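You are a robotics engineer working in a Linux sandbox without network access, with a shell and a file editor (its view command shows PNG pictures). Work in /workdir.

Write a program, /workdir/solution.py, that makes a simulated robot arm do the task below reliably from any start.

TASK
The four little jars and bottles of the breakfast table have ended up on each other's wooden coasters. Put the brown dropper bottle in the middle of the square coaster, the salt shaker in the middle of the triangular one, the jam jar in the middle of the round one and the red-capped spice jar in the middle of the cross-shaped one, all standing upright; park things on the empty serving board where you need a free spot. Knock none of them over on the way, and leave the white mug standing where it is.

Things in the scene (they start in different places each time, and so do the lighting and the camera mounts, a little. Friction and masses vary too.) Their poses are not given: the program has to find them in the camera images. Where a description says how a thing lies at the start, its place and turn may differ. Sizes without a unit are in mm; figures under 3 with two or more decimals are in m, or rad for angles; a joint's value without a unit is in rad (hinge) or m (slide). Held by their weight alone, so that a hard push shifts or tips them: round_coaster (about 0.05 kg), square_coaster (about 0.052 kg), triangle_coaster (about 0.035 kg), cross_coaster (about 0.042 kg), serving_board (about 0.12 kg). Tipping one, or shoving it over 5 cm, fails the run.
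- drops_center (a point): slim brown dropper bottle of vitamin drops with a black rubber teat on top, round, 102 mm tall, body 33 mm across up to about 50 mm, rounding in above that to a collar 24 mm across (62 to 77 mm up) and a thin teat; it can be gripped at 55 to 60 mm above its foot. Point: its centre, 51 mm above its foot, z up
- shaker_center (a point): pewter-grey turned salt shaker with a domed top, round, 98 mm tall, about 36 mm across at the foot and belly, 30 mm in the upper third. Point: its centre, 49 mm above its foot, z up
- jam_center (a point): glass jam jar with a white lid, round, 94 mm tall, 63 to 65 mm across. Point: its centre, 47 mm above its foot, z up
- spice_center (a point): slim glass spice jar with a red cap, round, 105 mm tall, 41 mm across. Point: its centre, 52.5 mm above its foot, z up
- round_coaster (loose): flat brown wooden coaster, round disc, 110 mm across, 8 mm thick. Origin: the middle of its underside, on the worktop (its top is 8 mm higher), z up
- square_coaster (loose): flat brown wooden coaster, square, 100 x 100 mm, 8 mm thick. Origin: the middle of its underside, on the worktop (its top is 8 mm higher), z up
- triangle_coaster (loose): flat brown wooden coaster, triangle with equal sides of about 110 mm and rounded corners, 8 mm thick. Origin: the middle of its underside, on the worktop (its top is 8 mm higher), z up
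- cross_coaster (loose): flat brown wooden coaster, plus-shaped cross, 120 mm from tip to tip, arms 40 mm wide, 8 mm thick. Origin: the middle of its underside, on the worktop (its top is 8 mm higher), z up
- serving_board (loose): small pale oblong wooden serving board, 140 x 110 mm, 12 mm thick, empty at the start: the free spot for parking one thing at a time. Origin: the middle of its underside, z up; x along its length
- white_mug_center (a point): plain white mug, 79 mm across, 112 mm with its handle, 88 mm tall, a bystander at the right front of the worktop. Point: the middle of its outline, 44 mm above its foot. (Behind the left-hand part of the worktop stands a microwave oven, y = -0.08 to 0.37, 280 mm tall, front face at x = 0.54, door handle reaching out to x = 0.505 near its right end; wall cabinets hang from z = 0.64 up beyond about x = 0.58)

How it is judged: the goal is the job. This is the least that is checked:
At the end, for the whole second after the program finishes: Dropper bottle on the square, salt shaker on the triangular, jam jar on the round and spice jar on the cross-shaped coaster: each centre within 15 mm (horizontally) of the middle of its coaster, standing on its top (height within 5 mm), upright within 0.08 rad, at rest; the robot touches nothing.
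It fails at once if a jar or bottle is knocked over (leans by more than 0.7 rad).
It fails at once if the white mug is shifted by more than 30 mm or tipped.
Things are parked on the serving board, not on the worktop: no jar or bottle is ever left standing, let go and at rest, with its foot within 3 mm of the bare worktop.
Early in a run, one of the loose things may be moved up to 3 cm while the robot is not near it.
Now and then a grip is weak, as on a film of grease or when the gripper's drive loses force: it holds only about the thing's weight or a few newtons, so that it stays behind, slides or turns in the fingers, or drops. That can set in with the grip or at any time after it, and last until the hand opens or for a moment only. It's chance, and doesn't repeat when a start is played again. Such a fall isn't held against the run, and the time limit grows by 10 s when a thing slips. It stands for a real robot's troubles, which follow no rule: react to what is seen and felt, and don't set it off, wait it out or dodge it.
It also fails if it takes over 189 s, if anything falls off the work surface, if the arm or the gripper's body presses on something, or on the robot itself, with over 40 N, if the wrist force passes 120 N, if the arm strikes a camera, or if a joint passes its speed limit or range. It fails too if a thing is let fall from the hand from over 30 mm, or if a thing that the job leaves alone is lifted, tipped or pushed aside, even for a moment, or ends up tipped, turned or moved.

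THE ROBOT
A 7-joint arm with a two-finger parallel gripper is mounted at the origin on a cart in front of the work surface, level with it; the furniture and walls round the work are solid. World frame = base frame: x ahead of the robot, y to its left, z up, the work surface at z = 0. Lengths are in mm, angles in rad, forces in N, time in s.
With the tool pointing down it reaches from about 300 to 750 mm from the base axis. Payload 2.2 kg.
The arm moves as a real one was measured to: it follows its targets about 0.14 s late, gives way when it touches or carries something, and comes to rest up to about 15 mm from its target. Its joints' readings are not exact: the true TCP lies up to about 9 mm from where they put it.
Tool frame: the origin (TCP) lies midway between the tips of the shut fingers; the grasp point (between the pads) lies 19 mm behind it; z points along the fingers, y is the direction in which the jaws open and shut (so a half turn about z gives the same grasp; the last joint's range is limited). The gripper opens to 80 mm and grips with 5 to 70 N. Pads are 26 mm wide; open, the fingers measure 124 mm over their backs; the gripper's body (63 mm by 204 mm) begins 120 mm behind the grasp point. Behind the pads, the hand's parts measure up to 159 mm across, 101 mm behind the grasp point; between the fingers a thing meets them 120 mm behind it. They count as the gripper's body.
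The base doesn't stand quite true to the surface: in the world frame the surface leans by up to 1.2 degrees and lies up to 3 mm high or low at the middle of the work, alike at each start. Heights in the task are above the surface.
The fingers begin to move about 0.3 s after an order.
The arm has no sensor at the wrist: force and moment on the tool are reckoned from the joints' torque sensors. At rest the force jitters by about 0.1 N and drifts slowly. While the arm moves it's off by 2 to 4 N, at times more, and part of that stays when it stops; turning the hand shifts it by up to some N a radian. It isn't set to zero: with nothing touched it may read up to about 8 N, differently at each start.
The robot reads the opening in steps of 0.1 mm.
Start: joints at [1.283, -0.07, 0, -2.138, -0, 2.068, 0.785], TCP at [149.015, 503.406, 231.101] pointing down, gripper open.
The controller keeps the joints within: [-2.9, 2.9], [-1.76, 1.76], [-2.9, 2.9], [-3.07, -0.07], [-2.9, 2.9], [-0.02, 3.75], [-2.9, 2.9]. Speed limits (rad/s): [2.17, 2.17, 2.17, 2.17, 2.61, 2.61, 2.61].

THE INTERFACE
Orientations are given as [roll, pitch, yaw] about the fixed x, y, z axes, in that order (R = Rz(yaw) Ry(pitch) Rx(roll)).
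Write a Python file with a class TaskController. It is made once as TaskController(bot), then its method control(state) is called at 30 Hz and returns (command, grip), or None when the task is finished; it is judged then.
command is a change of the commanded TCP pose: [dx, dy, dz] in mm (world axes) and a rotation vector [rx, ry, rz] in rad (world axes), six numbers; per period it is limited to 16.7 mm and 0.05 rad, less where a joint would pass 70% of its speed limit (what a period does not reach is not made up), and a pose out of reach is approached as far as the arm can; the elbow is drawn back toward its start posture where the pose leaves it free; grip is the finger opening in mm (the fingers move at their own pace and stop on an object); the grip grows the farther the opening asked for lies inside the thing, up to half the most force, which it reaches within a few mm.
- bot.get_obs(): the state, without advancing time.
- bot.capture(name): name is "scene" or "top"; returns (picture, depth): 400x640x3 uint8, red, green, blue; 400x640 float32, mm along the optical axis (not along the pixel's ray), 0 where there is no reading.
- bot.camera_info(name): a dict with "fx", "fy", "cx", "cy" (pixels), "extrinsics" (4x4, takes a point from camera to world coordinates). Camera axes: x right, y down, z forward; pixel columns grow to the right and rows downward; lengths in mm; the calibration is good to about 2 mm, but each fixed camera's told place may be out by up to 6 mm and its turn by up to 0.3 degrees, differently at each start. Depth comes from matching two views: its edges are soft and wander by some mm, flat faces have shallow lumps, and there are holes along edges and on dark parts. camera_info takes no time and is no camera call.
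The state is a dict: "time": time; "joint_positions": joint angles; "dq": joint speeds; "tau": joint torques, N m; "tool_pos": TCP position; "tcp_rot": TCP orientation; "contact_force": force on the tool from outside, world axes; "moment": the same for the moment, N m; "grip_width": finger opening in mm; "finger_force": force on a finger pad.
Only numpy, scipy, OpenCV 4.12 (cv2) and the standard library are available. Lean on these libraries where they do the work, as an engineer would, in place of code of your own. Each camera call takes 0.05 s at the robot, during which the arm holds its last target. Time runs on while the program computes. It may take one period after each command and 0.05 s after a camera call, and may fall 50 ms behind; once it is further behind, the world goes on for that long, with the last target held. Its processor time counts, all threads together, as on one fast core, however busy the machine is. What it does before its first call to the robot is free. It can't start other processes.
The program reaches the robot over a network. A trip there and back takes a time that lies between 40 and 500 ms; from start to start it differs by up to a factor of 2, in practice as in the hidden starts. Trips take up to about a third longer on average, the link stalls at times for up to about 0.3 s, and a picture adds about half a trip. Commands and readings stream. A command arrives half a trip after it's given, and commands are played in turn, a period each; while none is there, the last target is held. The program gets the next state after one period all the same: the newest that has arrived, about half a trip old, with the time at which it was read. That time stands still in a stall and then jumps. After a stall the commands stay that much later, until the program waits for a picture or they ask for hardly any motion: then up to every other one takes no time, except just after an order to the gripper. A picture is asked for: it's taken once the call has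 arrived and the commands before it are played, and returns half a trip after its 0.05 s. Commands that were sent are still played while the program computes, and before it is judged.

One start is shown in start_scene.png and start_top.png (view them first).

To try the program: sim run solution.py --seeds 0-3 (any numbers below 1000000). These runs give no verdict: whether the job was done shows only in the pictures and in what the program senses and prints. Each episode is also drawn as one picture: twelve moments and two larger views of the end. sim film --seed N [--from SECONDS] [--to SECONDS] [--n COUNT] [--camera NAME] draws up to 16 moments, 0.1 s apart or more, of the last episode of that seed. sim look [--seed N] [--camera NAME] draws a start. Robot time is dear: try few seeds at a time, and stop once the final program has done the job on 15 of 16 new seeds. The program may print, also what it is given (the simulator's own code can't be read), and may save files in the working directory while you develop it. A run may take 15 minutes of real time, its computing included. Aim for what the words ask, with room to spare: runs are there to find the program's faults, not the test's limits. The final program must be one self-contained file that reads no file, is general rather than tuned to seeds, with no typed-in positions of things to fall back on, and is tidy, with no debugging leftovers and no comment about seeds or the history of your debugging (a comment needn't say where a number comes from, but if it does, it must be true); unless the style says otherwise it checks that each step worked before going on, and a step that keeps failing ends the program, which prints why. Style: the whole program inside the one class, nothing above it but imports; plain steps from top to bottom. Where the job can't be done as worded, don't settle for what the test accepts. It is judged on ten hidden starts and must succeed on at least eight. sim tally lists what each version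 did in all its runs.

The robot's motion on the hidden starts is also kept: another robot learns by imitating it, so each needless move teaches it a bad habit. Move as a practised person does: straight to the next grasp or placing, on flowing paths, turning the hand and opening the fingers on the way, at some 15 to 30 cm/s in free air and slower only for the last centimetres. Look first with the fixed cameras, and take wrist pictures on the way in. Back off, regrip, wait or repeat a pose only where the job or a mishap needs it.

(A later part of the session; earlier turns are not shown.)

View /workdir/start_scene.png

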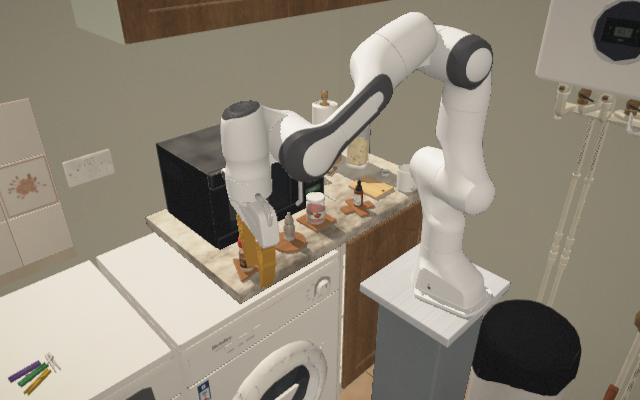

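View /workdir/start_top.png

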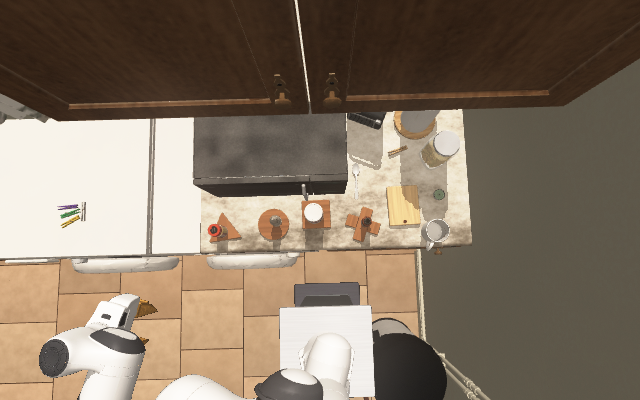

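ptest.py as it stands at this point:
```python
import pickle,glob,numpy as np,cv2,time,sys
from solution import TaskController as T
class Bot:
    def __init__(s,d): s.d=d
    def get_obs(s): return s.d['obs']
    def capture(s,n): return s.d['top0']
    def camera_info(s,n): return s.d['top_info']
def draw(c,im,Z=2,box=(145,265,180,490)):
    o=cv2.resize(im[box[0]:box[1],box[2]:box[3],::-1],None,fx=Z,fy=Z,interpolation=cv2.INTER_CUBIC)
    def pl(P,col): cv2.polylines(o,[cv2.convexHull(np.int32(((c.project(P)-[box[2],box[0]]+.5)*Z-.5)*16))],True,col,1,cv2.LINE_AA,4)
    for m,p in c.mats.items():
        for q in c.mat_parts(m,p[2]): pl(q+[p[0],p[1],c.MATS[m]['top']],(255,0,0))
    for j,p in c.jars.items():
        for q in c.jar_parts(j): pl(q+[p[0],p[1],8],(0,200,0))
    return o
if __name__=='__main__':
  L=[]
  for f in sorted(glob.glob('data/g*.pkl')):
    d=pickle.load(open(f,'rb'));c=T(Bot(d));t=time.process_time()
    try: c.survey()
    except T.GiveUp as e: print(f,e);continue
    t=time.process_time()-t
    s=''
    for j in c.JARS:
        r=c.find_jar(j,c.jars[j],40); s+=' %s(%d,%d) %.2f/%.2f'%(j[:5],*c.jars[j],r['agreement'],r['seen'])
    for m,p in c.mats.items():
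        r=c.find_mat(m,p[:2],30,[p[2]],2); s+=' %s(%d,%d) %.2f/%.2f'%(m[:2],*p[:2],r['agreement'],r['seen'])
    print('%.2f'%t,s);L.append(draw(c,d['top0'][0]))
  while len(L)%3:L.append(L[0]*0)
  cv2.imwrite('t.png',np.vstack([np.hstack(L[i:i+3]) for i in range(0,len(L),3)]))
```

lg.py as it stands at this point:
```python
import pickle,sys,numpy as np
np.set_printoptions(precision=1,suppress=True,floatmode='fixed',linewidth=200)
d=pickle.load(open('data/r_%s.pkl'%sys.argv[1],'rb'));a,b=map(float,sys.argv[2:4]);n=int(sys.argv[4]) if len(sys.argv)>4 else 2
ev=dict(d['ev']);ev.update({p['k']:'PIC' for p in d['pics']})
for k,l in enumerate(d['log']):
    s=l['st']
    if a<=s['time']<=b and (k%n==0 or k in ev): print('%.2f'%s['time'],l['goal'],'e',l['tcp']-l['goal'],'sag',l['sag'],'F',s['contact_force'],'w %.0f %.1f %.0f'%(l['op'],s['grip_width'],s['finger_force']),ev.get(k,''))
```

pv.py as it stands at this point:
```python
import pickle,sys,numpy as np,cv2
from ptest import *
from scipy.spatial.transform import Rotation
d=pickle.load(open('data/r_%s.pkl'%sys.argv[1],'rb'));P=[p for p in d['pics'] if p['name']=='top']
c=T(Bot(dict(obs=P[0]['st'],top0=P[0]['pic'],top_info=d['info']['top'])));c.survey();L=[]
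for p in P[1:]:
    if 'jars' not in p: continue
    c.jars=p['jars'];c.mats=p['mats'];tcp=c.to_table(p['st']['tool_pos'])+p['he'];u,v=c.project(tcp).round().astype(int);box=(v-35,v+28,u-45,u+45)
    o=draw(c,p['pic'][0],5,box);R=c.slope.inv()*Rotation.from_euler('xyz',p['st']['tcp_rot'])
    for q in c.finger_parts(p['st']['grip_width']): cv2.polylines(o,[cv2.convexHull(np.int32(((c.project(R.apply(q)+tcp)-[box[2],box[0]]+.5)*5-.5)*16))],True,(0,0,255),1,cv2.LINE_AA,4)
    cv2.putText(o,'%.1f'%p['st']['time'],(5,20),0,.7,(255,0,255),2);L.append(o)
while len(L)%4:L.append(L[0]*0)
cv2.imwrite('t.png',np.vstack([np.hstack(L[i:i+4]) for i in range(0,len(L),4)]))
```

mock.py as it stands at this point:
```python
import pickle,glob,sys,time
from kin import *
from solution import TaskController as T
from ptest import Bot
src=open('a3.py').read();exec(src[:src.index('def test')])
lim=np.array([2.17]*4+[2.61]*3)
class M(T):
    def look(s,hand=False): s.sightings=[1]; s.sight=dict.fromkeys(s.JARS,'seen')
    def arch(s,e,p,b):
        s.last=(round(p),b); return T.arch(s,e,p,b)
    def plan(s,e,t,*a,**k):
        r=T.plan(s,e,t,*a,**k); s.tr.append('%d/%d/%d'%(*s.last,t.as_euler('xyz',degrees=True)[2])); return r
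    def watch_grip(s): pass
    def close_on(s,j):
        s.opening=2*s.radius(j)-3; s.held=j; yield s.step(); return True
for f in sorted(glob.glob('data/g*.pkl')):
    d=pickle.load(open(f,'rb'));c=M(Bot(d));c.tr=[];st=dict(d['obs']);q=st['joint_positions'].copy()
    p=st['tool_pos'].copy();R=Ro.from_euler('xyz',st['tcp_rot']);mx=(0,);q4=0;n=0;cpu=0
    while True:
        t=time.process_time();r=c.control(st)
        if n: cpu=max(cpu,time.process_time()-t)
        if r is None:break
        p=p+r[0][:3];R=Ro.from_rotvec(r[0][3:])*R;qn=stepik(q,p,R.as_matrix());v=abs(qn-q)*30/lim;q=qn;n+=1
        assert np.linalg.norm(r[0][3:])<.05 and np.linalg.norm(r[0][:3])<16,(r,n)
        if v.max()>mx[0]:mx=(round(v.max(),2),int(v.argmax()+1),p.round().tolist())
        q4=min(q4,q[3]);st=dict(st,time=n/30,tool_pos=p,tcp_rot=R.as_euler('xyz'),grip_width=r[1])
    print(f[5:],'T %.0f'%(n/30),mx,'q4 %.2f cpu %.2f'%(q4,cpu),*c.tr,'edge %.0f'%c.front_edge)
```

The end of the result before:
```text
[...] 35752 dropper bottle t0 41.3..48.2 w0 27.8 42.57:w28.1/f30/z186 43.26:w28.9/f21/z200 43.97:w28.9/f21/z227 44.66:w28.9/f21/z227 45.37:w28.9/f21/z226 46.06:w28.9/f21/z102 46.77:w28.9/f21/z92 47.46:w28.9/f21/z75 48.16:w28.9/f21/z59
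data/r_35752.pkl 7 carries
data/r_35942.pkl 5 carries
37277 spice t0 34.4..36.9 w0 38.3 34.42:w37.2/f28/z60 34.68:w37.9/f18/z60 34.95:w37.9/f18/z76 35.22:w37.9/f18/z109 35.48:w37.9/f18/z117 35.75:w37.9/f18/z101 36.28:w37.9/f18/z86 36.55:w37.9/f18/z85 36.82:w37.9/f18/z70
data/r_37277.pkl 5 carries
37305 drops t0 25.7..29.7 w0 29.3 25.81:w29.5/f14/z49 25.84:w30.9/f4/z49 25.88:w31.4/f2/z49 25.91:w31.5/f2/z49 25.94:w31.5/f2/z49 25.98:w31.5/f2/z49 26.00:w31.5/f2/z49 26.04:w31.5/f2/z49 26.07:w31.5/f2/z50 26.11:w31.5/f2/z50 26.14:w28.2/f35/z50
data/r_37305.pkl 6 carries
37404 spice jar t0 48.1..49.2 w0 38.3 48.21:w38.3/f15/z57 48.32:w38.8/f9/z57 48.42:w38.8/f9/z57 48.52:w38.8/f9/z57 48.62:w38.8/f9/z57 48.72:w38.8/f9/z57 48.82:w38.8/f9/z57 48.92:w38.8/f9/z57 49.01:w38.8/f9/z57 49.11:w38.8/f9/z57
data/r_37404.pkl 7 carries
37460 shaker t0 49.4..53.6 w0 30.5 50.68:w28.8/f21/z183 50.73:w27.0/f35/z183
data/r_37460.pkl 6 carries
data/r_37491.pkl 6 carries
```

```bash
cd /workdir; sed -i 's/st=dict(st,time=n\/30,/st=dict(st,joint_positions=q,time=n\/30,/' mock.py; OMP_NUM_THREADS=1 python3 mock.py | grep -v "All four" | cut -c1-75
cat > res.py <<'E'
import pickle,sys,numpy as np
from ptest import *
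from scipy.spatial.transform import Rotation as Ro
np.set_printoptions(precision=1,suppress=True,floatmode='fixed')
rows=[]
for tag in sys.argv[1:]:
  d=pickle.load(open('data/r_%s.pkl'%tag,'rb'));L=d['log'];P=d['pics']
  for k in range(1,len(L)):
    if L[k]['held'] and not L[k-1]['held']: k0=k
    if L[k-1]['held'] and not L[k]['held']:
        j=L[k-1]['held'];src=[p for p in P if p['k']<k0 and 'jars' in p][-1]['jars'][j]
        nx=[p for p in P if p['k']>k and p.get('sight',{}).get(j)=='seen']
        if not nx: continue
        hold=Ro.from_rotvec(L[k0]['turn']).inv().apply(np.r_[src,8]-L[k0]['tcp'])*[1,0,1]
        e=L[k+12];foot=e['tcp']+Ro.from_rotvec(e['turn']).apply(hold)
        rows.append((foot[1],'%s %-14s from %s at %s resid %s mech %s'%(tag,j,src.round(),foot[:2].round(),nx[0]['jars'][j]-foot[:2],(e['tcp']-e['goal']))))
for r in sorted(rows):print(r[1])
E
python3 res.py 37491 34973 35752 37404; python3 pv.py 35752
```

View /workdir/t.png

```text
g0_37460.pkl T 45 (np.float64(0.7), 5, [414.0, -214.0, 57.0]) q4 -2.90 cpu 
g1_35942.pkl T 38 (np.float64(0.53), 5, [443.0, -139.0, 62.0]) q4 -2.81 cpu
g2_37277.pkl T 37 (np.float64(0.54), 2, [518.0, -212.0, 171.0]) q4 -2.84 cp
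g3_37305.pkl T 49 (np.float64(0.6), 2, [550.0, -195.0, 185.0]) q4 -2.87 cpu
g4_37491.pkl T 48 (np.float64(0.58), 2, [512.0, -197.0, 176.0]) q4 -2.85 cp
g5_34973.pkl T 47 (np.float64(0.56), 2, [546.0, -267.0, 190.0]) q4 -2.83 cp
gx_34419.pkl T 39 (np.float64(0.5), 5, [462.0, -118.0, 59.0]) q4 -2.81 cpu 
gx_34721.pkl T 44 (np.float64(0.64), 2, [553.0, -150.0, 224.0]) q4 -2.83 cp
gx_34729.pkl T 39 (np.float64(0.51), 5, [452.0, -114.0, 59.0]) q4 -2.83 cpu
gx_34849.pkl T 44 (np.float64(0.64), 5, [413.0, -209.0, 57.0]) q4 -2.83 cpu
gx_34910.pkl T 38 (np.float64(0.45), 7, [457.0, -99.0, 183.0]) q4 -2.86 cpu
gx_35027.pkl T 46 (np.float64(0.54), 2, [523.0, -171.0, 187.0]) q4 -2.80 cp
gx_35285.pkl T 43 (np.float64(0.52), 2, [528.0, -220.0, 179.0]) q4 -2.86 cp
gx_35436.pkl T 49 (np.float64(0.58), 5, [423.0, -210.0, 59.0]) q4 -2.83 cpu
gx_35475.pkl T 37 (np.float64(0.6), 2, [522.0, -212.0, 184.0]) q4 -2.87 cpu
gx_35752.pkl T 48 (np.float64(0.68), 5, [426.0, -188.0, 55.0]) q4 -2.85 cpu
gx_36239.pkl T 43 (np.float64(0.48), 2, [528.0, -217.0, 188.0]) q4 -2.87 cp
gx_36998.pkl T 36 (np.float64(0.44), 2, [522.0, -214.0, 185.0]) q4 -2.81 cp
gx_37322.pkl T 42 (np.float64(0.6), 2, [560.0, -224.0, 259.0]) q4 -2.82 cpu
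gx_37404.pkl T 43 (np.float64(0.46), 2, [531.0, -218.0, 188.0]) q4 -2.84 cp
34973 jam jar        from [403.0 349.0] at [ 569.0 -316.0] resid [1.3 2.2] mech [2.8 1.5 2.2]
37404 spice jar      from [433.0 174.0] at [ 533.0 -260.0] resid [1.9 1.9] mech [1.4 0.7 1.3]
37491 dropper bottle from [446.0 186.0] at [ 539.0 -240.0] resid [4.0 2.1] mech [0.5 1.0 1.5]
37491 salt shaker    from [454.0 347.0] at [ 541.0 -240.0] resid [0.6 6.5] mech [2.3 1.4 1.0]
35752 jam jar        from [429.0 191.0] at [ 559.0 -225.0] resid [2.9 3.4] mech [2.2 0.7 0.4]
34973 spice jar      from [468.0 -39.0] at [ 456.0 -194.0] resid [1.8 3.9] mech [ 2.3 -0.4  0.6]
35752 salt shaker    from [477.0 337.0] at [ 431.0 -194.0] resid [5.7 1.2] mech [ 2.2 -0.5 -0.4]
35752 spice jar      from [ 428.0 -193.0] at [ 428.0 -193.0] resid [ 41.6 202.9] mech [ 0.2 -0.1  0.6]
37404 salt shaker    from [ 536.0 -251.0] at [ 409.0 -162.0] resid [1.4 0.9] mech [ 0.8 -0.4  4.2]
37491 dropper bottle from [ 543.0 -238.0] at [ 421.0 -130.0] resid [0.4 3.1] mech [ 1.3 -1.5  6.2]
34973 salt shaker    from [ 578.0 -311.0] at [468.0 -43.0] resid [-2.0  3.0] mech [ 2.6 -0.2 -0.2]
34973 spice jar      from [429.0 191.0] at [468.0 -42.0] resid [1.1 3.2] mech [2.8 0.0 0.7]
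37404 dropper bottle from [430.0 177.0] at [462.0 -34.0] resid [0.7 0.5] mech [2.0 0.5 0.7]
35752 spice jar      from [ 428.0 -193.0] at [472.0  10.0] resid [-1.8 -0.0] mech [ 2.5 -0.3  0.8]
37491 salt shaker    from [ 541.0 -233.0] at [434.0  42.0] resid [-0.9  0.1] mech [ 0.9 -0.1  0.1]
37404 spice jar      from [432.0 175.0] at [432.0 176.0] resid [ 0.9 -1.9] mech [0.5 0.5 0.5]
37404 spice jar      from [ 409.0 -165.0] at [432.0 177.0] resid [ 1.0 -0.6] mech [ 0.4 -1.1  0.1]
34973 dropper bottle from [ 444.0 -202.0] at [431.0 179.0] resid [ 0.4 -0.2] mech [ 1.5 -0.1  0.5]
37404 dropper bottle from [442.0 338.0] at [431.0 179.0] resid [-0.0  0.1] mech [-1.6  0.4  6.9]
37491 jam jar        from [ 423.0 -122.0] at [468.0 183.0] resid [ 0.2 -0.8] mech [3.4 1.1 1.2]
35752 dropper bottle from [477.0 339.0] at [429.0 195.0] resid [ 1.2 -3.4] mech [-0.0  2.3  5.4]
35752 salt shaker    from [462.0  12.0] at [479.0 340.0] resid [-2.1 -3.9] mech [ 1.6 -0.1  1.9]
35752 dropper bottle from [ 577.0 -221.0] at [482.0 342.0] resid [-5.2 -3.2] mech [4.5 1.7 1.8]
37404 jam jar        from [460.0 -38.0] at [442.0 347.0] resid [0.7 0.7] mech [ 1.5 -0.1  0.9]
34973 salt shaker    from [466.0 -40.0] at [407.0 349.0] resid [ 2.3 -0.9] mech [1.4 0.6 0.8]
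37491 spice jar      from [436.0  39.0] at [451.0 353.0] resid [ 1.1 -0.7] mech [2.1 0.7 1.4]
```

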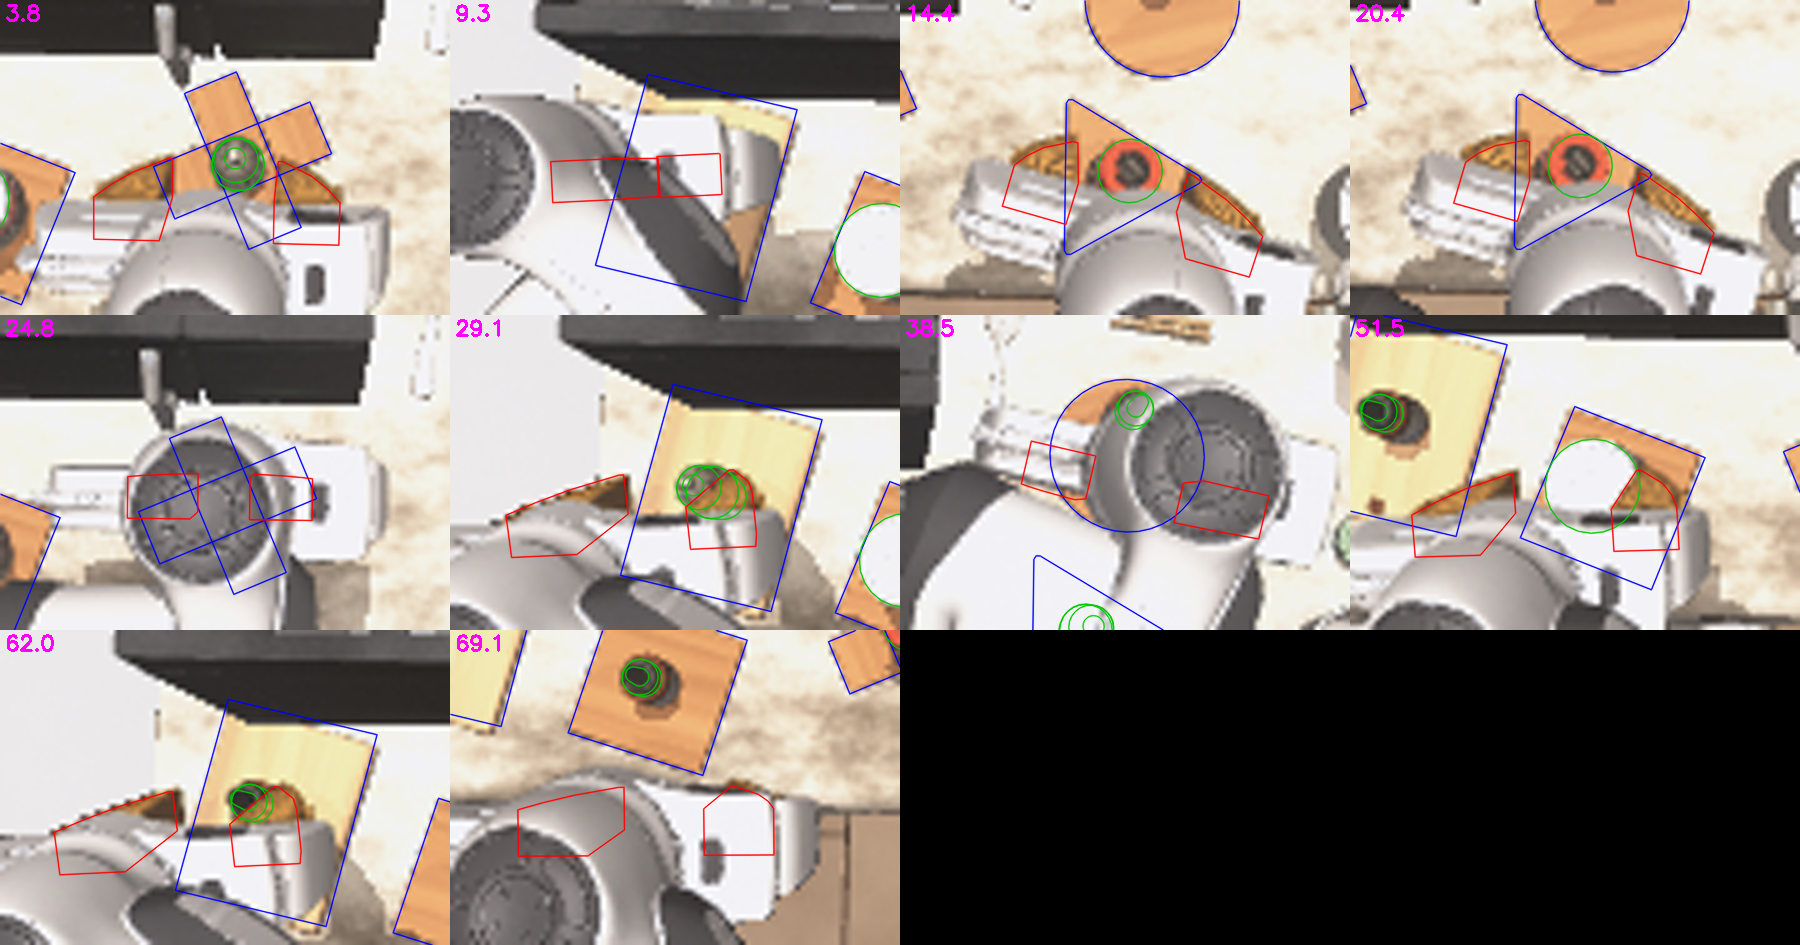

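```bash
cd /workdir; python3 lg.py 37491 56.6 58.2 3; echo; python3 lg.py 37404 7.3 8.8 3; echo; python3 lg.py 35752 65.8 67.1 3; echo;  python3 lg.py 35752 42.2 49.2 6
```

```text
56.68 [ 424.1 -129.0   63.2] e [ 28.0 -21.5   7.8] sag [-0.2  0.2  0.1] F [-1.6  4.8 -3.2] w 13 29.4 35 
56.79 [ 423.9 -128.8   57.3] e [ 19.0 -12.7  11.2] sag [ 0.3  0.5 -0.9] F [-2.9  5.2  0.2] w 13 29.4 35 
56.89 [ 423.9 -128.8   52.5] e [13.5 -7.2 12.3] sag [ 0.8  0.7 -2.0] F [-0.6  5.0 -1.0] w 13 29.4 35 
56.99 [ 423.9 -128.8   48.7] e [ 9.5 -4.1 11.6] sag [ 1.5  0.7 -3.3] F [-0.7  6.2 -1.5] w 13 29.4 35 
57.09 [ 423.9 -128.8   46.0] e [ 6.4 -3.0 10.9] sag [ 2.4  0.1 -3.7] F [-2.0  7.1 -1.1] w 13 29.4 35 
57.19 [ 423.9 -128.8   44.6] e [ 4.7 -2.5 10.3] sag [ 2.9 -0.3 -3.7] F [-1.2  5.2 -0.5] w 13 29.4 35 
57.29 [ 423.9 -128.8   44.4] e [ 3.6 -2.2  9.3] sag [ 3.1 -0.5 -3.7] F [-1.9  5.0 -1.5] w 13 29.4 35 
57.39 [ 423.9 -128.8   44.4] e [ 2.6 -1.9  8.1] sag [ 3.1 -0.5 -3.7] F [-0.5  4.9 -2.4] w 65 29.4 35 open
57.49 [ 423.9 -128.8   44.4] e [ 1.8 -1.7  7.0] sag [ 3.1 -0.5 -3.7] F [-0.9  6.5 -2.4] w 65 29.4 35 
57.59 [ 423.9 -128.8   44.4] e [ 1.3 -1.5  6.3] sag [ 3.1 -0.5 -3.7] F [-0.8  5.4 -2.2] w 65 29.4 35 
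57.69 [ 423.9 -128.8   44.4] e [ 1.2 -1.5  6.1] sag [ 3.1 -0.5 -3.7] F [-0.7  5.6 -1.9] w 65 29.4 35 
57.79 [ 423.9 -128.8   44.4] e [ 1.3 -1.5  6.2] sag [ 3.1 -0.5 -3.7] F [-0.4  5.7 -1.6] w 65 29.4 35 
57.89 [ 423.9 -128.8   44.4] e [ 1.3 -1.5  6.2] sag [ 3.1 -0.5 -3.7] F [-0.4  5.6 -1.7] w 65 31.2 3 
57.96 [ 423.9 -128.8   44.7] e [ 1.4 -1.6  6.0] sag [ 3.2 -0.6 -3.4] F [-0.4  5.9 -0.5] w 65 36.4 0 follow
57.99 [ 423.9 -128.8   45.3] e [ 1.6 -1.6  5.4] sag [ 3.3 -0.7 -3.0] F [-0.3  6.0 -1.0] w 65 39.5 0 
58.09 [ 423.9 -128.8   50.5] e [ 1.8 -1.7  0.3] sag [ 3.6 -1.0 -2.3] F [-1.0  5.4 -0.1] w 65 49.3 0 
58.19 [ 423.9 -128.8   62.4] e [  1.8  -1.7 -11.5] sag [ 3.1 -0.9 -1.9] F [-1.4  5.4 -0.4] w 65 59.2 0 

7.42 [436.4 178.7  67.2] e [ 6.0  2.6 -2.0] sag [ 3.8  0.5 -4.1] F [-0.3 -3.4  1.4] w 13 29.4 35 
7.53 [436.4 178.7  63.0] e [5.8 2.5 2.0] sag [ 4.7  0.9 -4.1] F [-0.2 -3.2  1.3] w 13 29.4 35 
7.62 [436.4 178.7  57.5] e [5.8 2.5 7.4] sag [ 5.4  1.2 -4.2] F [ 0.2 -3.4  1.5] w 13 29.4 35 
7.72 [436.4 178.7  52.7] e [ 5.6  2.6 12.1] sag [ 6.0  1.4 -4.3] F [-0.3 -3.0  1.8] w 13 29.4 35 
7.83 [436.4 178.7  49.4] e [ 4.7  2.5 14.1] sag [ 6.4  1.7 -4.4] F [ 0.5 -3.6  0.7] w 13 29.4 35 
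7.92 [436.4 178.7  48.1] e [ 2.8  2.0 13.1] sag [ 6.6  1.9 -4.6] F [-1.0 -4.4 -0.3] w 13 29.4 35 
8.03 [436.4 178.7  47.9] e [ 0.6  1.2 10.7] sag [ 6.6  1.9 -4.6] F [ 0.7 -5.3  0.1] w 13 29.4 35 
8.09 [436.4 178.7  47.9] e [-0.5  0.8  9.3] sag [ 6.6  1.9 -4.6] F [-0.1 -4.7 -1.0] w 65 29.4 35 open
8.12 [436.4 178.7  47.9] e [-1.0  0.6  8.6] sag [ 6.6  1.9 -4.6] F [-1.3 -5.2 -0.9] w 65 29.4 35 
8.22 [436.4 178.7  47.9] e [-1.6  0.4  7.4] sag [ 6.6  1.9 -4.6] F [-0.5 -6.6 -1.5] w 65 29.4 35 
8.32 [436.4 178.7  47.9] e [-1.6  0.3  6.9] sag [ 6.6  1.9 -4.6] F [-0.7 -7.0 -1.2] w 65 29.4 35 
8.43 [436.4 178.7  47.9] e [-1.6  0.4  6.9] sag [ 6.6  1.9 -4.6] F [-0.3 -6.8 -1.0] w 65 29.4 35 
8.53 [436.4 178.7  47.9] e [-1.6  0.4  6.9] sag [ 6.6  1.9 -4.6] F [-0.2 -7.0 -0.8] w 65 29.6 27 
8.62 [436.4 178.7  48.2] e [-1.5  0.5  6.7] sag [ 6.6  1.9 -4.2] F [-0.5 -7.1 -0.4] w 65 36.4 0 follow
8.72 [436.4 178.7  51.5] e [-1.3  0.6  3.5] sag [ 6.3  2.0 -3.1] F [-0.1 -6.8 -0.4] w 65 45.9 0 

65.88 [432.7 192.9  49.6] e [11.1 10.1 13.9] sag [ 3.0 -0.5 -2.3] F [ 1.2 -3.2  1.4] w 13 28.2 35 
65.98 [432.7 192.9  45.8] e [ 8.4  5.5 13.0] sag [ 3.9  0.0 -3.1] F [ 0.9 -3.6  0.5] w 13 28.2 35 
66.08 [432.7 192.9  43.4] e [ 5.4  4.4 12.3] sag [ 4.4  0.7 -3.4] F [ 1.7 -3.7 -0.8] w 13 28.2 35 
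66.17 [432.7 192.9  42.1] e [ 3.3  4.0 11.4] sag [ 4.6  1.1 -3.4] F [ 1.9 -4.2 -0.7] w 13 28.2 35 
66.28 [432.7 192.9  42.0] e [1.5 3.7 9.5] sag [ 4.6  1.3 -3.4] F [ 2.2 -3.5  0.5] w 13 28.2 35 
66.35 [432.7 192.9  42.0] e [0.7 3.6 8.4] sag [ 4.6  1.3 -3.4] F [ 3.6 -2.3 -0.2] w 65 28.2 35 open
66.38 [432.7 192.9  42.0] e [0.4 3.4 7.8] sag [ 4.6  1.3 -3.4] F [ 3.5 -3.2  0.3] w 65 28.2 35 
66.48 [432.7 192.9  42.0] e [-0.2  3.0  6.4] sag [ 4.6  1.3 -3.4] F [ 2.4 -3.9  0.6] w 65 28.2 35 
66.58 [432.7 192.9  42.0] e [-0.2  2.6  5.6] sag [ 4.6  1.3 -3.4] F [ 3.1 -3.8  0.9] w 65 28.2 35 
66.68 [432.7 192.9  42.0] e [-0.1  2.4  5.4] sag [ 4.6  1.3 -3.4] F [ 3.3 -3.5  0.3] w 65 28.2 35 
66.78 [432.7 192.9  42.0] e [0.0 2.3 5.4] sag [ 4.6  1.3 -3.4] F [ 2.9 -3.2  0.1] w 65 28.2 35 
66.88 [432.7 192.9  42.0] e [0.1 2.2 5.4] sag [ 4.6  1.3 -3.4] F [ 3.3 -2.9  0.6] w 65 31.2 3 
66.95 [432.7 192.9  42.3] e [0.3 2.2 5.2] sag [ 4.6  1.4 -3.1] F [ 4.0 -3.3  1.4] w 65 37.5 0 follow
66.98 [432.7 192.9  42.9] e [0.4 2.2 4.7] sag [ 4.6  1.5 -2.7] F [ 4.0 -2.7  0.7] w 65 40.7 0 
67.08 [432.7 192.9  48.1] e [ 0.6  2.2 -0.4] sag [ 4.7  1.9 -2.1] F [ 4.2 -3.0  0.4] w 65 49.7 0 

42.37 [ 510.8 -151.6  200.0] e [ 55.2 -60.6 -54.4] sag [-0.4 -0.1  0.1] F [ 2.4 -4.7 -0.9] w 13 27.8 35 
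42.57 [ 500.8 -113.7  200.7] e [ 44.8 -75.4 -14.6] sag [-0.3 -0.0  0.1] F [ 3.6 -4.9 -0.6] w 13 28.1 30 
42.77 [ 498.6 -100.7  200.7] e [ 24.2 -53.7   2.5] sag [-0.2 -0.0  0.1] F [ 3.0 -3.9  2.2] w 13 28.9 21 
42.96 [ 498.6 -100.7  200.7] e [  8.3 -15.6   1.7] sag [-0.1 -0.0  0.0] F [ 0.8 -3.5  0.9] w 13 28.9 21 
43.00 [ 498.6 -100.7  201.0] e [ 6.1 -8.1  0.8] sag [-0.1 -0.0  0.0] F [ 2.3 -2.8  0.6] w 13 28.9 21 follow
43.17 [ 498.5 -100.6  209.9] e [ 1.2  5.3 -9.3] sag [-0.1 -0.0  0.0] F [ 3.2 -3.1  0.4] w 13 28.9 21 
43.37 [490.5 -88.5 223.0] e [  8.2  -8.1 -22.7] sag [-0.1 -0.0  0.0] F [ 3.9 -4.9  0.9] w 13 28.9 21 
43.57 [480.1 -46.8 227.3] e [ 18.8 -50.8 -22.8] sag [-0.1 -0.0  0.0] F [ 2.5 -3.4 -1.6] w 13 28.9 21 
43.59 [474.5   4.7 227.7] e [  24.1 -102.3  -22.0] sag [-0.0 -0.0  0.0] F [ 2.8 -4.7 -1.9] w 13 28.9 21 
43.97 [472.4  56.7 227.7] e [  16.7 -118.1   -0.4] sag [-0.0 -0.0  0.0] F [ 3.3 -7.1  1.0] w 13 28.9 21 
44.17 [470.4 108.7 227.7] e [  11.9 -127.9   -0.1] sag [-0.0 -0.0  0.0] F [ 1.8 -4.5 -0.0] w 13 28.9 21 
44.37 [468.4 160.6 227.7] e [   9.4 -125.8   -0.3] sag [-0.0 -0.0  0.0] F [ 2.4 -4.6  0.0] w 13 28.9 21 
44.57 [466.3 212.6 227.7] e [   4.6 -127.0   -1.0] sag [-0.0 -0.0  0.0] F [ 2.5 -2.8  0.7] w 13 28.9 21 
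44.77 [465.0 264.0 227.3] e [  -2.7 -130.0    1.2] sag [-0.0 -0.0  0.0] F [ 1.6 -5.3 -1.1] w 13 28.9 21 
44.96 [469.3 304.2 212.9] e [ -12.0 -120.9   18.8] sag [-0.0 -0.0  0.0] F [ 2.4 -4.5  2.9] w 13 28.9 21 
45.17 [474.6 330.1 172.5] e [-20.0 -93.2  59.4] sag [-0.0 -0.0  0.0] F [ 3.8 -2.2  1.3] w 13 28.9 21 
45.37 [478.4 338.7 130.8] e [-19.3 -55.9  95.3] sag [-0.0 -0.0  0.0] F [ 1.9 -3.0  1.7] w 13 28.9 21 
45.57 [480.2 340.3 108.6] e [-12.0 -22.8  87.9] sag [-0.0 -0.0  0.0] F [ 3.2 -2.6  2.4] w 13 28.9 21 
45.76 [481.1 340.6  97.5] e [-7.0 -6.1 51.8] sag [-0.2 -0.1 -0.0] F [ 2.6 -3.4 -0.6] w 13 28.9 21 
45.96 [481.4 340.7  93.8] e [-4.2 -2.2 18.2] sag [-1.0 -0.6 -0.1] F [ 3.3 -3.7 -1.7] w 13 28.9 21 
46.02 [481.4 340.7  93.7] e [-3.4 -1.9 11.3] sag [-1.2 -0.7 -0.1] F [ 2.8 -2.8  1.3] w 13 28.9 21 follow
46.12 [481.4 340.7  93.6] e [-2.5 -1.5  5.1] sag [-1.3 -0.8 -0.2] F [ 1.4 -4.1  0.7] w 13 28.9 21 follow
46.17 [481.4 340.7  93.3] e [-2.2 -1.4  3.7] sag [-1.4 -0.9 -0.2] F [ 1.1 -1.8  0.9] w 13 28.9 21 
46.37 [481.4 340.7  89.8] e [-1.0 -0.9  3.6] sag [-1.6 -1.0 -0.3] F [ 1.6 -3.0  0.7] w 13 28.9 21 
46.57 [481.4 340.7  84.8] e [ 0.4 -1.1  8.4] sag [-1.6 -1.3 -0.4] F [ 2.0 -3.2  0.0] w 13 28.9 21 
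46.77 [481.4 340.7  79.8] e [ 1.5 -1.3 12.4] sag [-1.2 -1.6 -0.3] F [ 1.8 -3.5  0.2] w 13 28.9 21 
46.97 [481.4 340.7  74.8] e [ 2.3 -1.2 13.2] sag [-0.7 -1.8 -0.4] F [ 3.0 -4.0 -0.7] w 13 28.9 21 
47.17 [481.4 340.7  69.8] e [ 2.7 -0.9 12.7] sag [-0.2 -1.9 -0.5] F [ 2.8 -3.7 -1.1] w 13 28.9 21 
47.37 [481.4 340.7  64.8] e [ 3.1 -0.4 12.7] sag [ 0.4 -2.0 -0.6] F [ 3.6 -2.7 -0.1] w 13 28.9 21 
47.56 [481.4 340.7  59.8] e [ 3.4 -0.0 13.2] sag [ 1.1 -2.0 -0.6] F [ 2.8 -3.2  0.8] w 13 28.9 21 
47.77 [481.4 340.7  54.8] e [ 3.8  0.3 13.4] sag [ 1.8 -1.9 -0.6] F [ 2.8 -3.4  0.7] w 13 28.9 21 
47.97 [481.4 340.7  50.2] e [ 4.1  0.6 13.3] sag [ 2.6 -1.8 -0.5] F [ 3.5 -3.5  2.0] w 13 28.9 21 
48.16 [481.4 340.7  48.7] e [ 4.3  0.9 10.1] sag [ 3.3 -1.6 -0.4] F [ 1.5 -1.7  1.1] w 13 28.9 21 
48.27 [481.4 340.7  48.7] e [4.4 1.1 7.5] sag [ 3.3 -1.6 -0.4] F [ 2.3 -2.5  1.4] w 65 28.9 21 open
48.37 [481.4 340.7  48.7] e [4.4 1.3 5.0] sag [ 3.3 -1.6 -0.4] F [ 2.3 -0.6  0.8] w 65 28.9 21 
48.57 [481.4 340.7  48.7] e [4.4 1.7 1.7] sag [ 3.3 -1.6 -0.4] F [ 0.9 -1.5  2.5] w 65 28.9 21 
48.76 [481.4 340.7  48.7] e [4.6 1.8 1.7] sag [ 3.3 -1.6 -0.4] F [ 0.4 -1.8  2.7] w 65 28.9 21 
48.97 [481.4 340.7  48.7] e [4.7 1.9 1.7] sag [ 3.3 -1.6 -0.4] F [ 2.4 -1.9  0.5] w 65 33.6 0 
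49.00 [481.4 340.7  49.0] e [4.7 1.9 1.4] sag [ 3.6 -1.5 -0.3] F [ 2.1 -1.6  0.2] w 65 36.6 0 follow
49.16 [481.4 340.7  58.0] e [ 4.5  2.3 -7.6] sag [ 4.3 -1.0  0.1] F [ 1.7 -1.7  0.6] w 65 52.0 0
```

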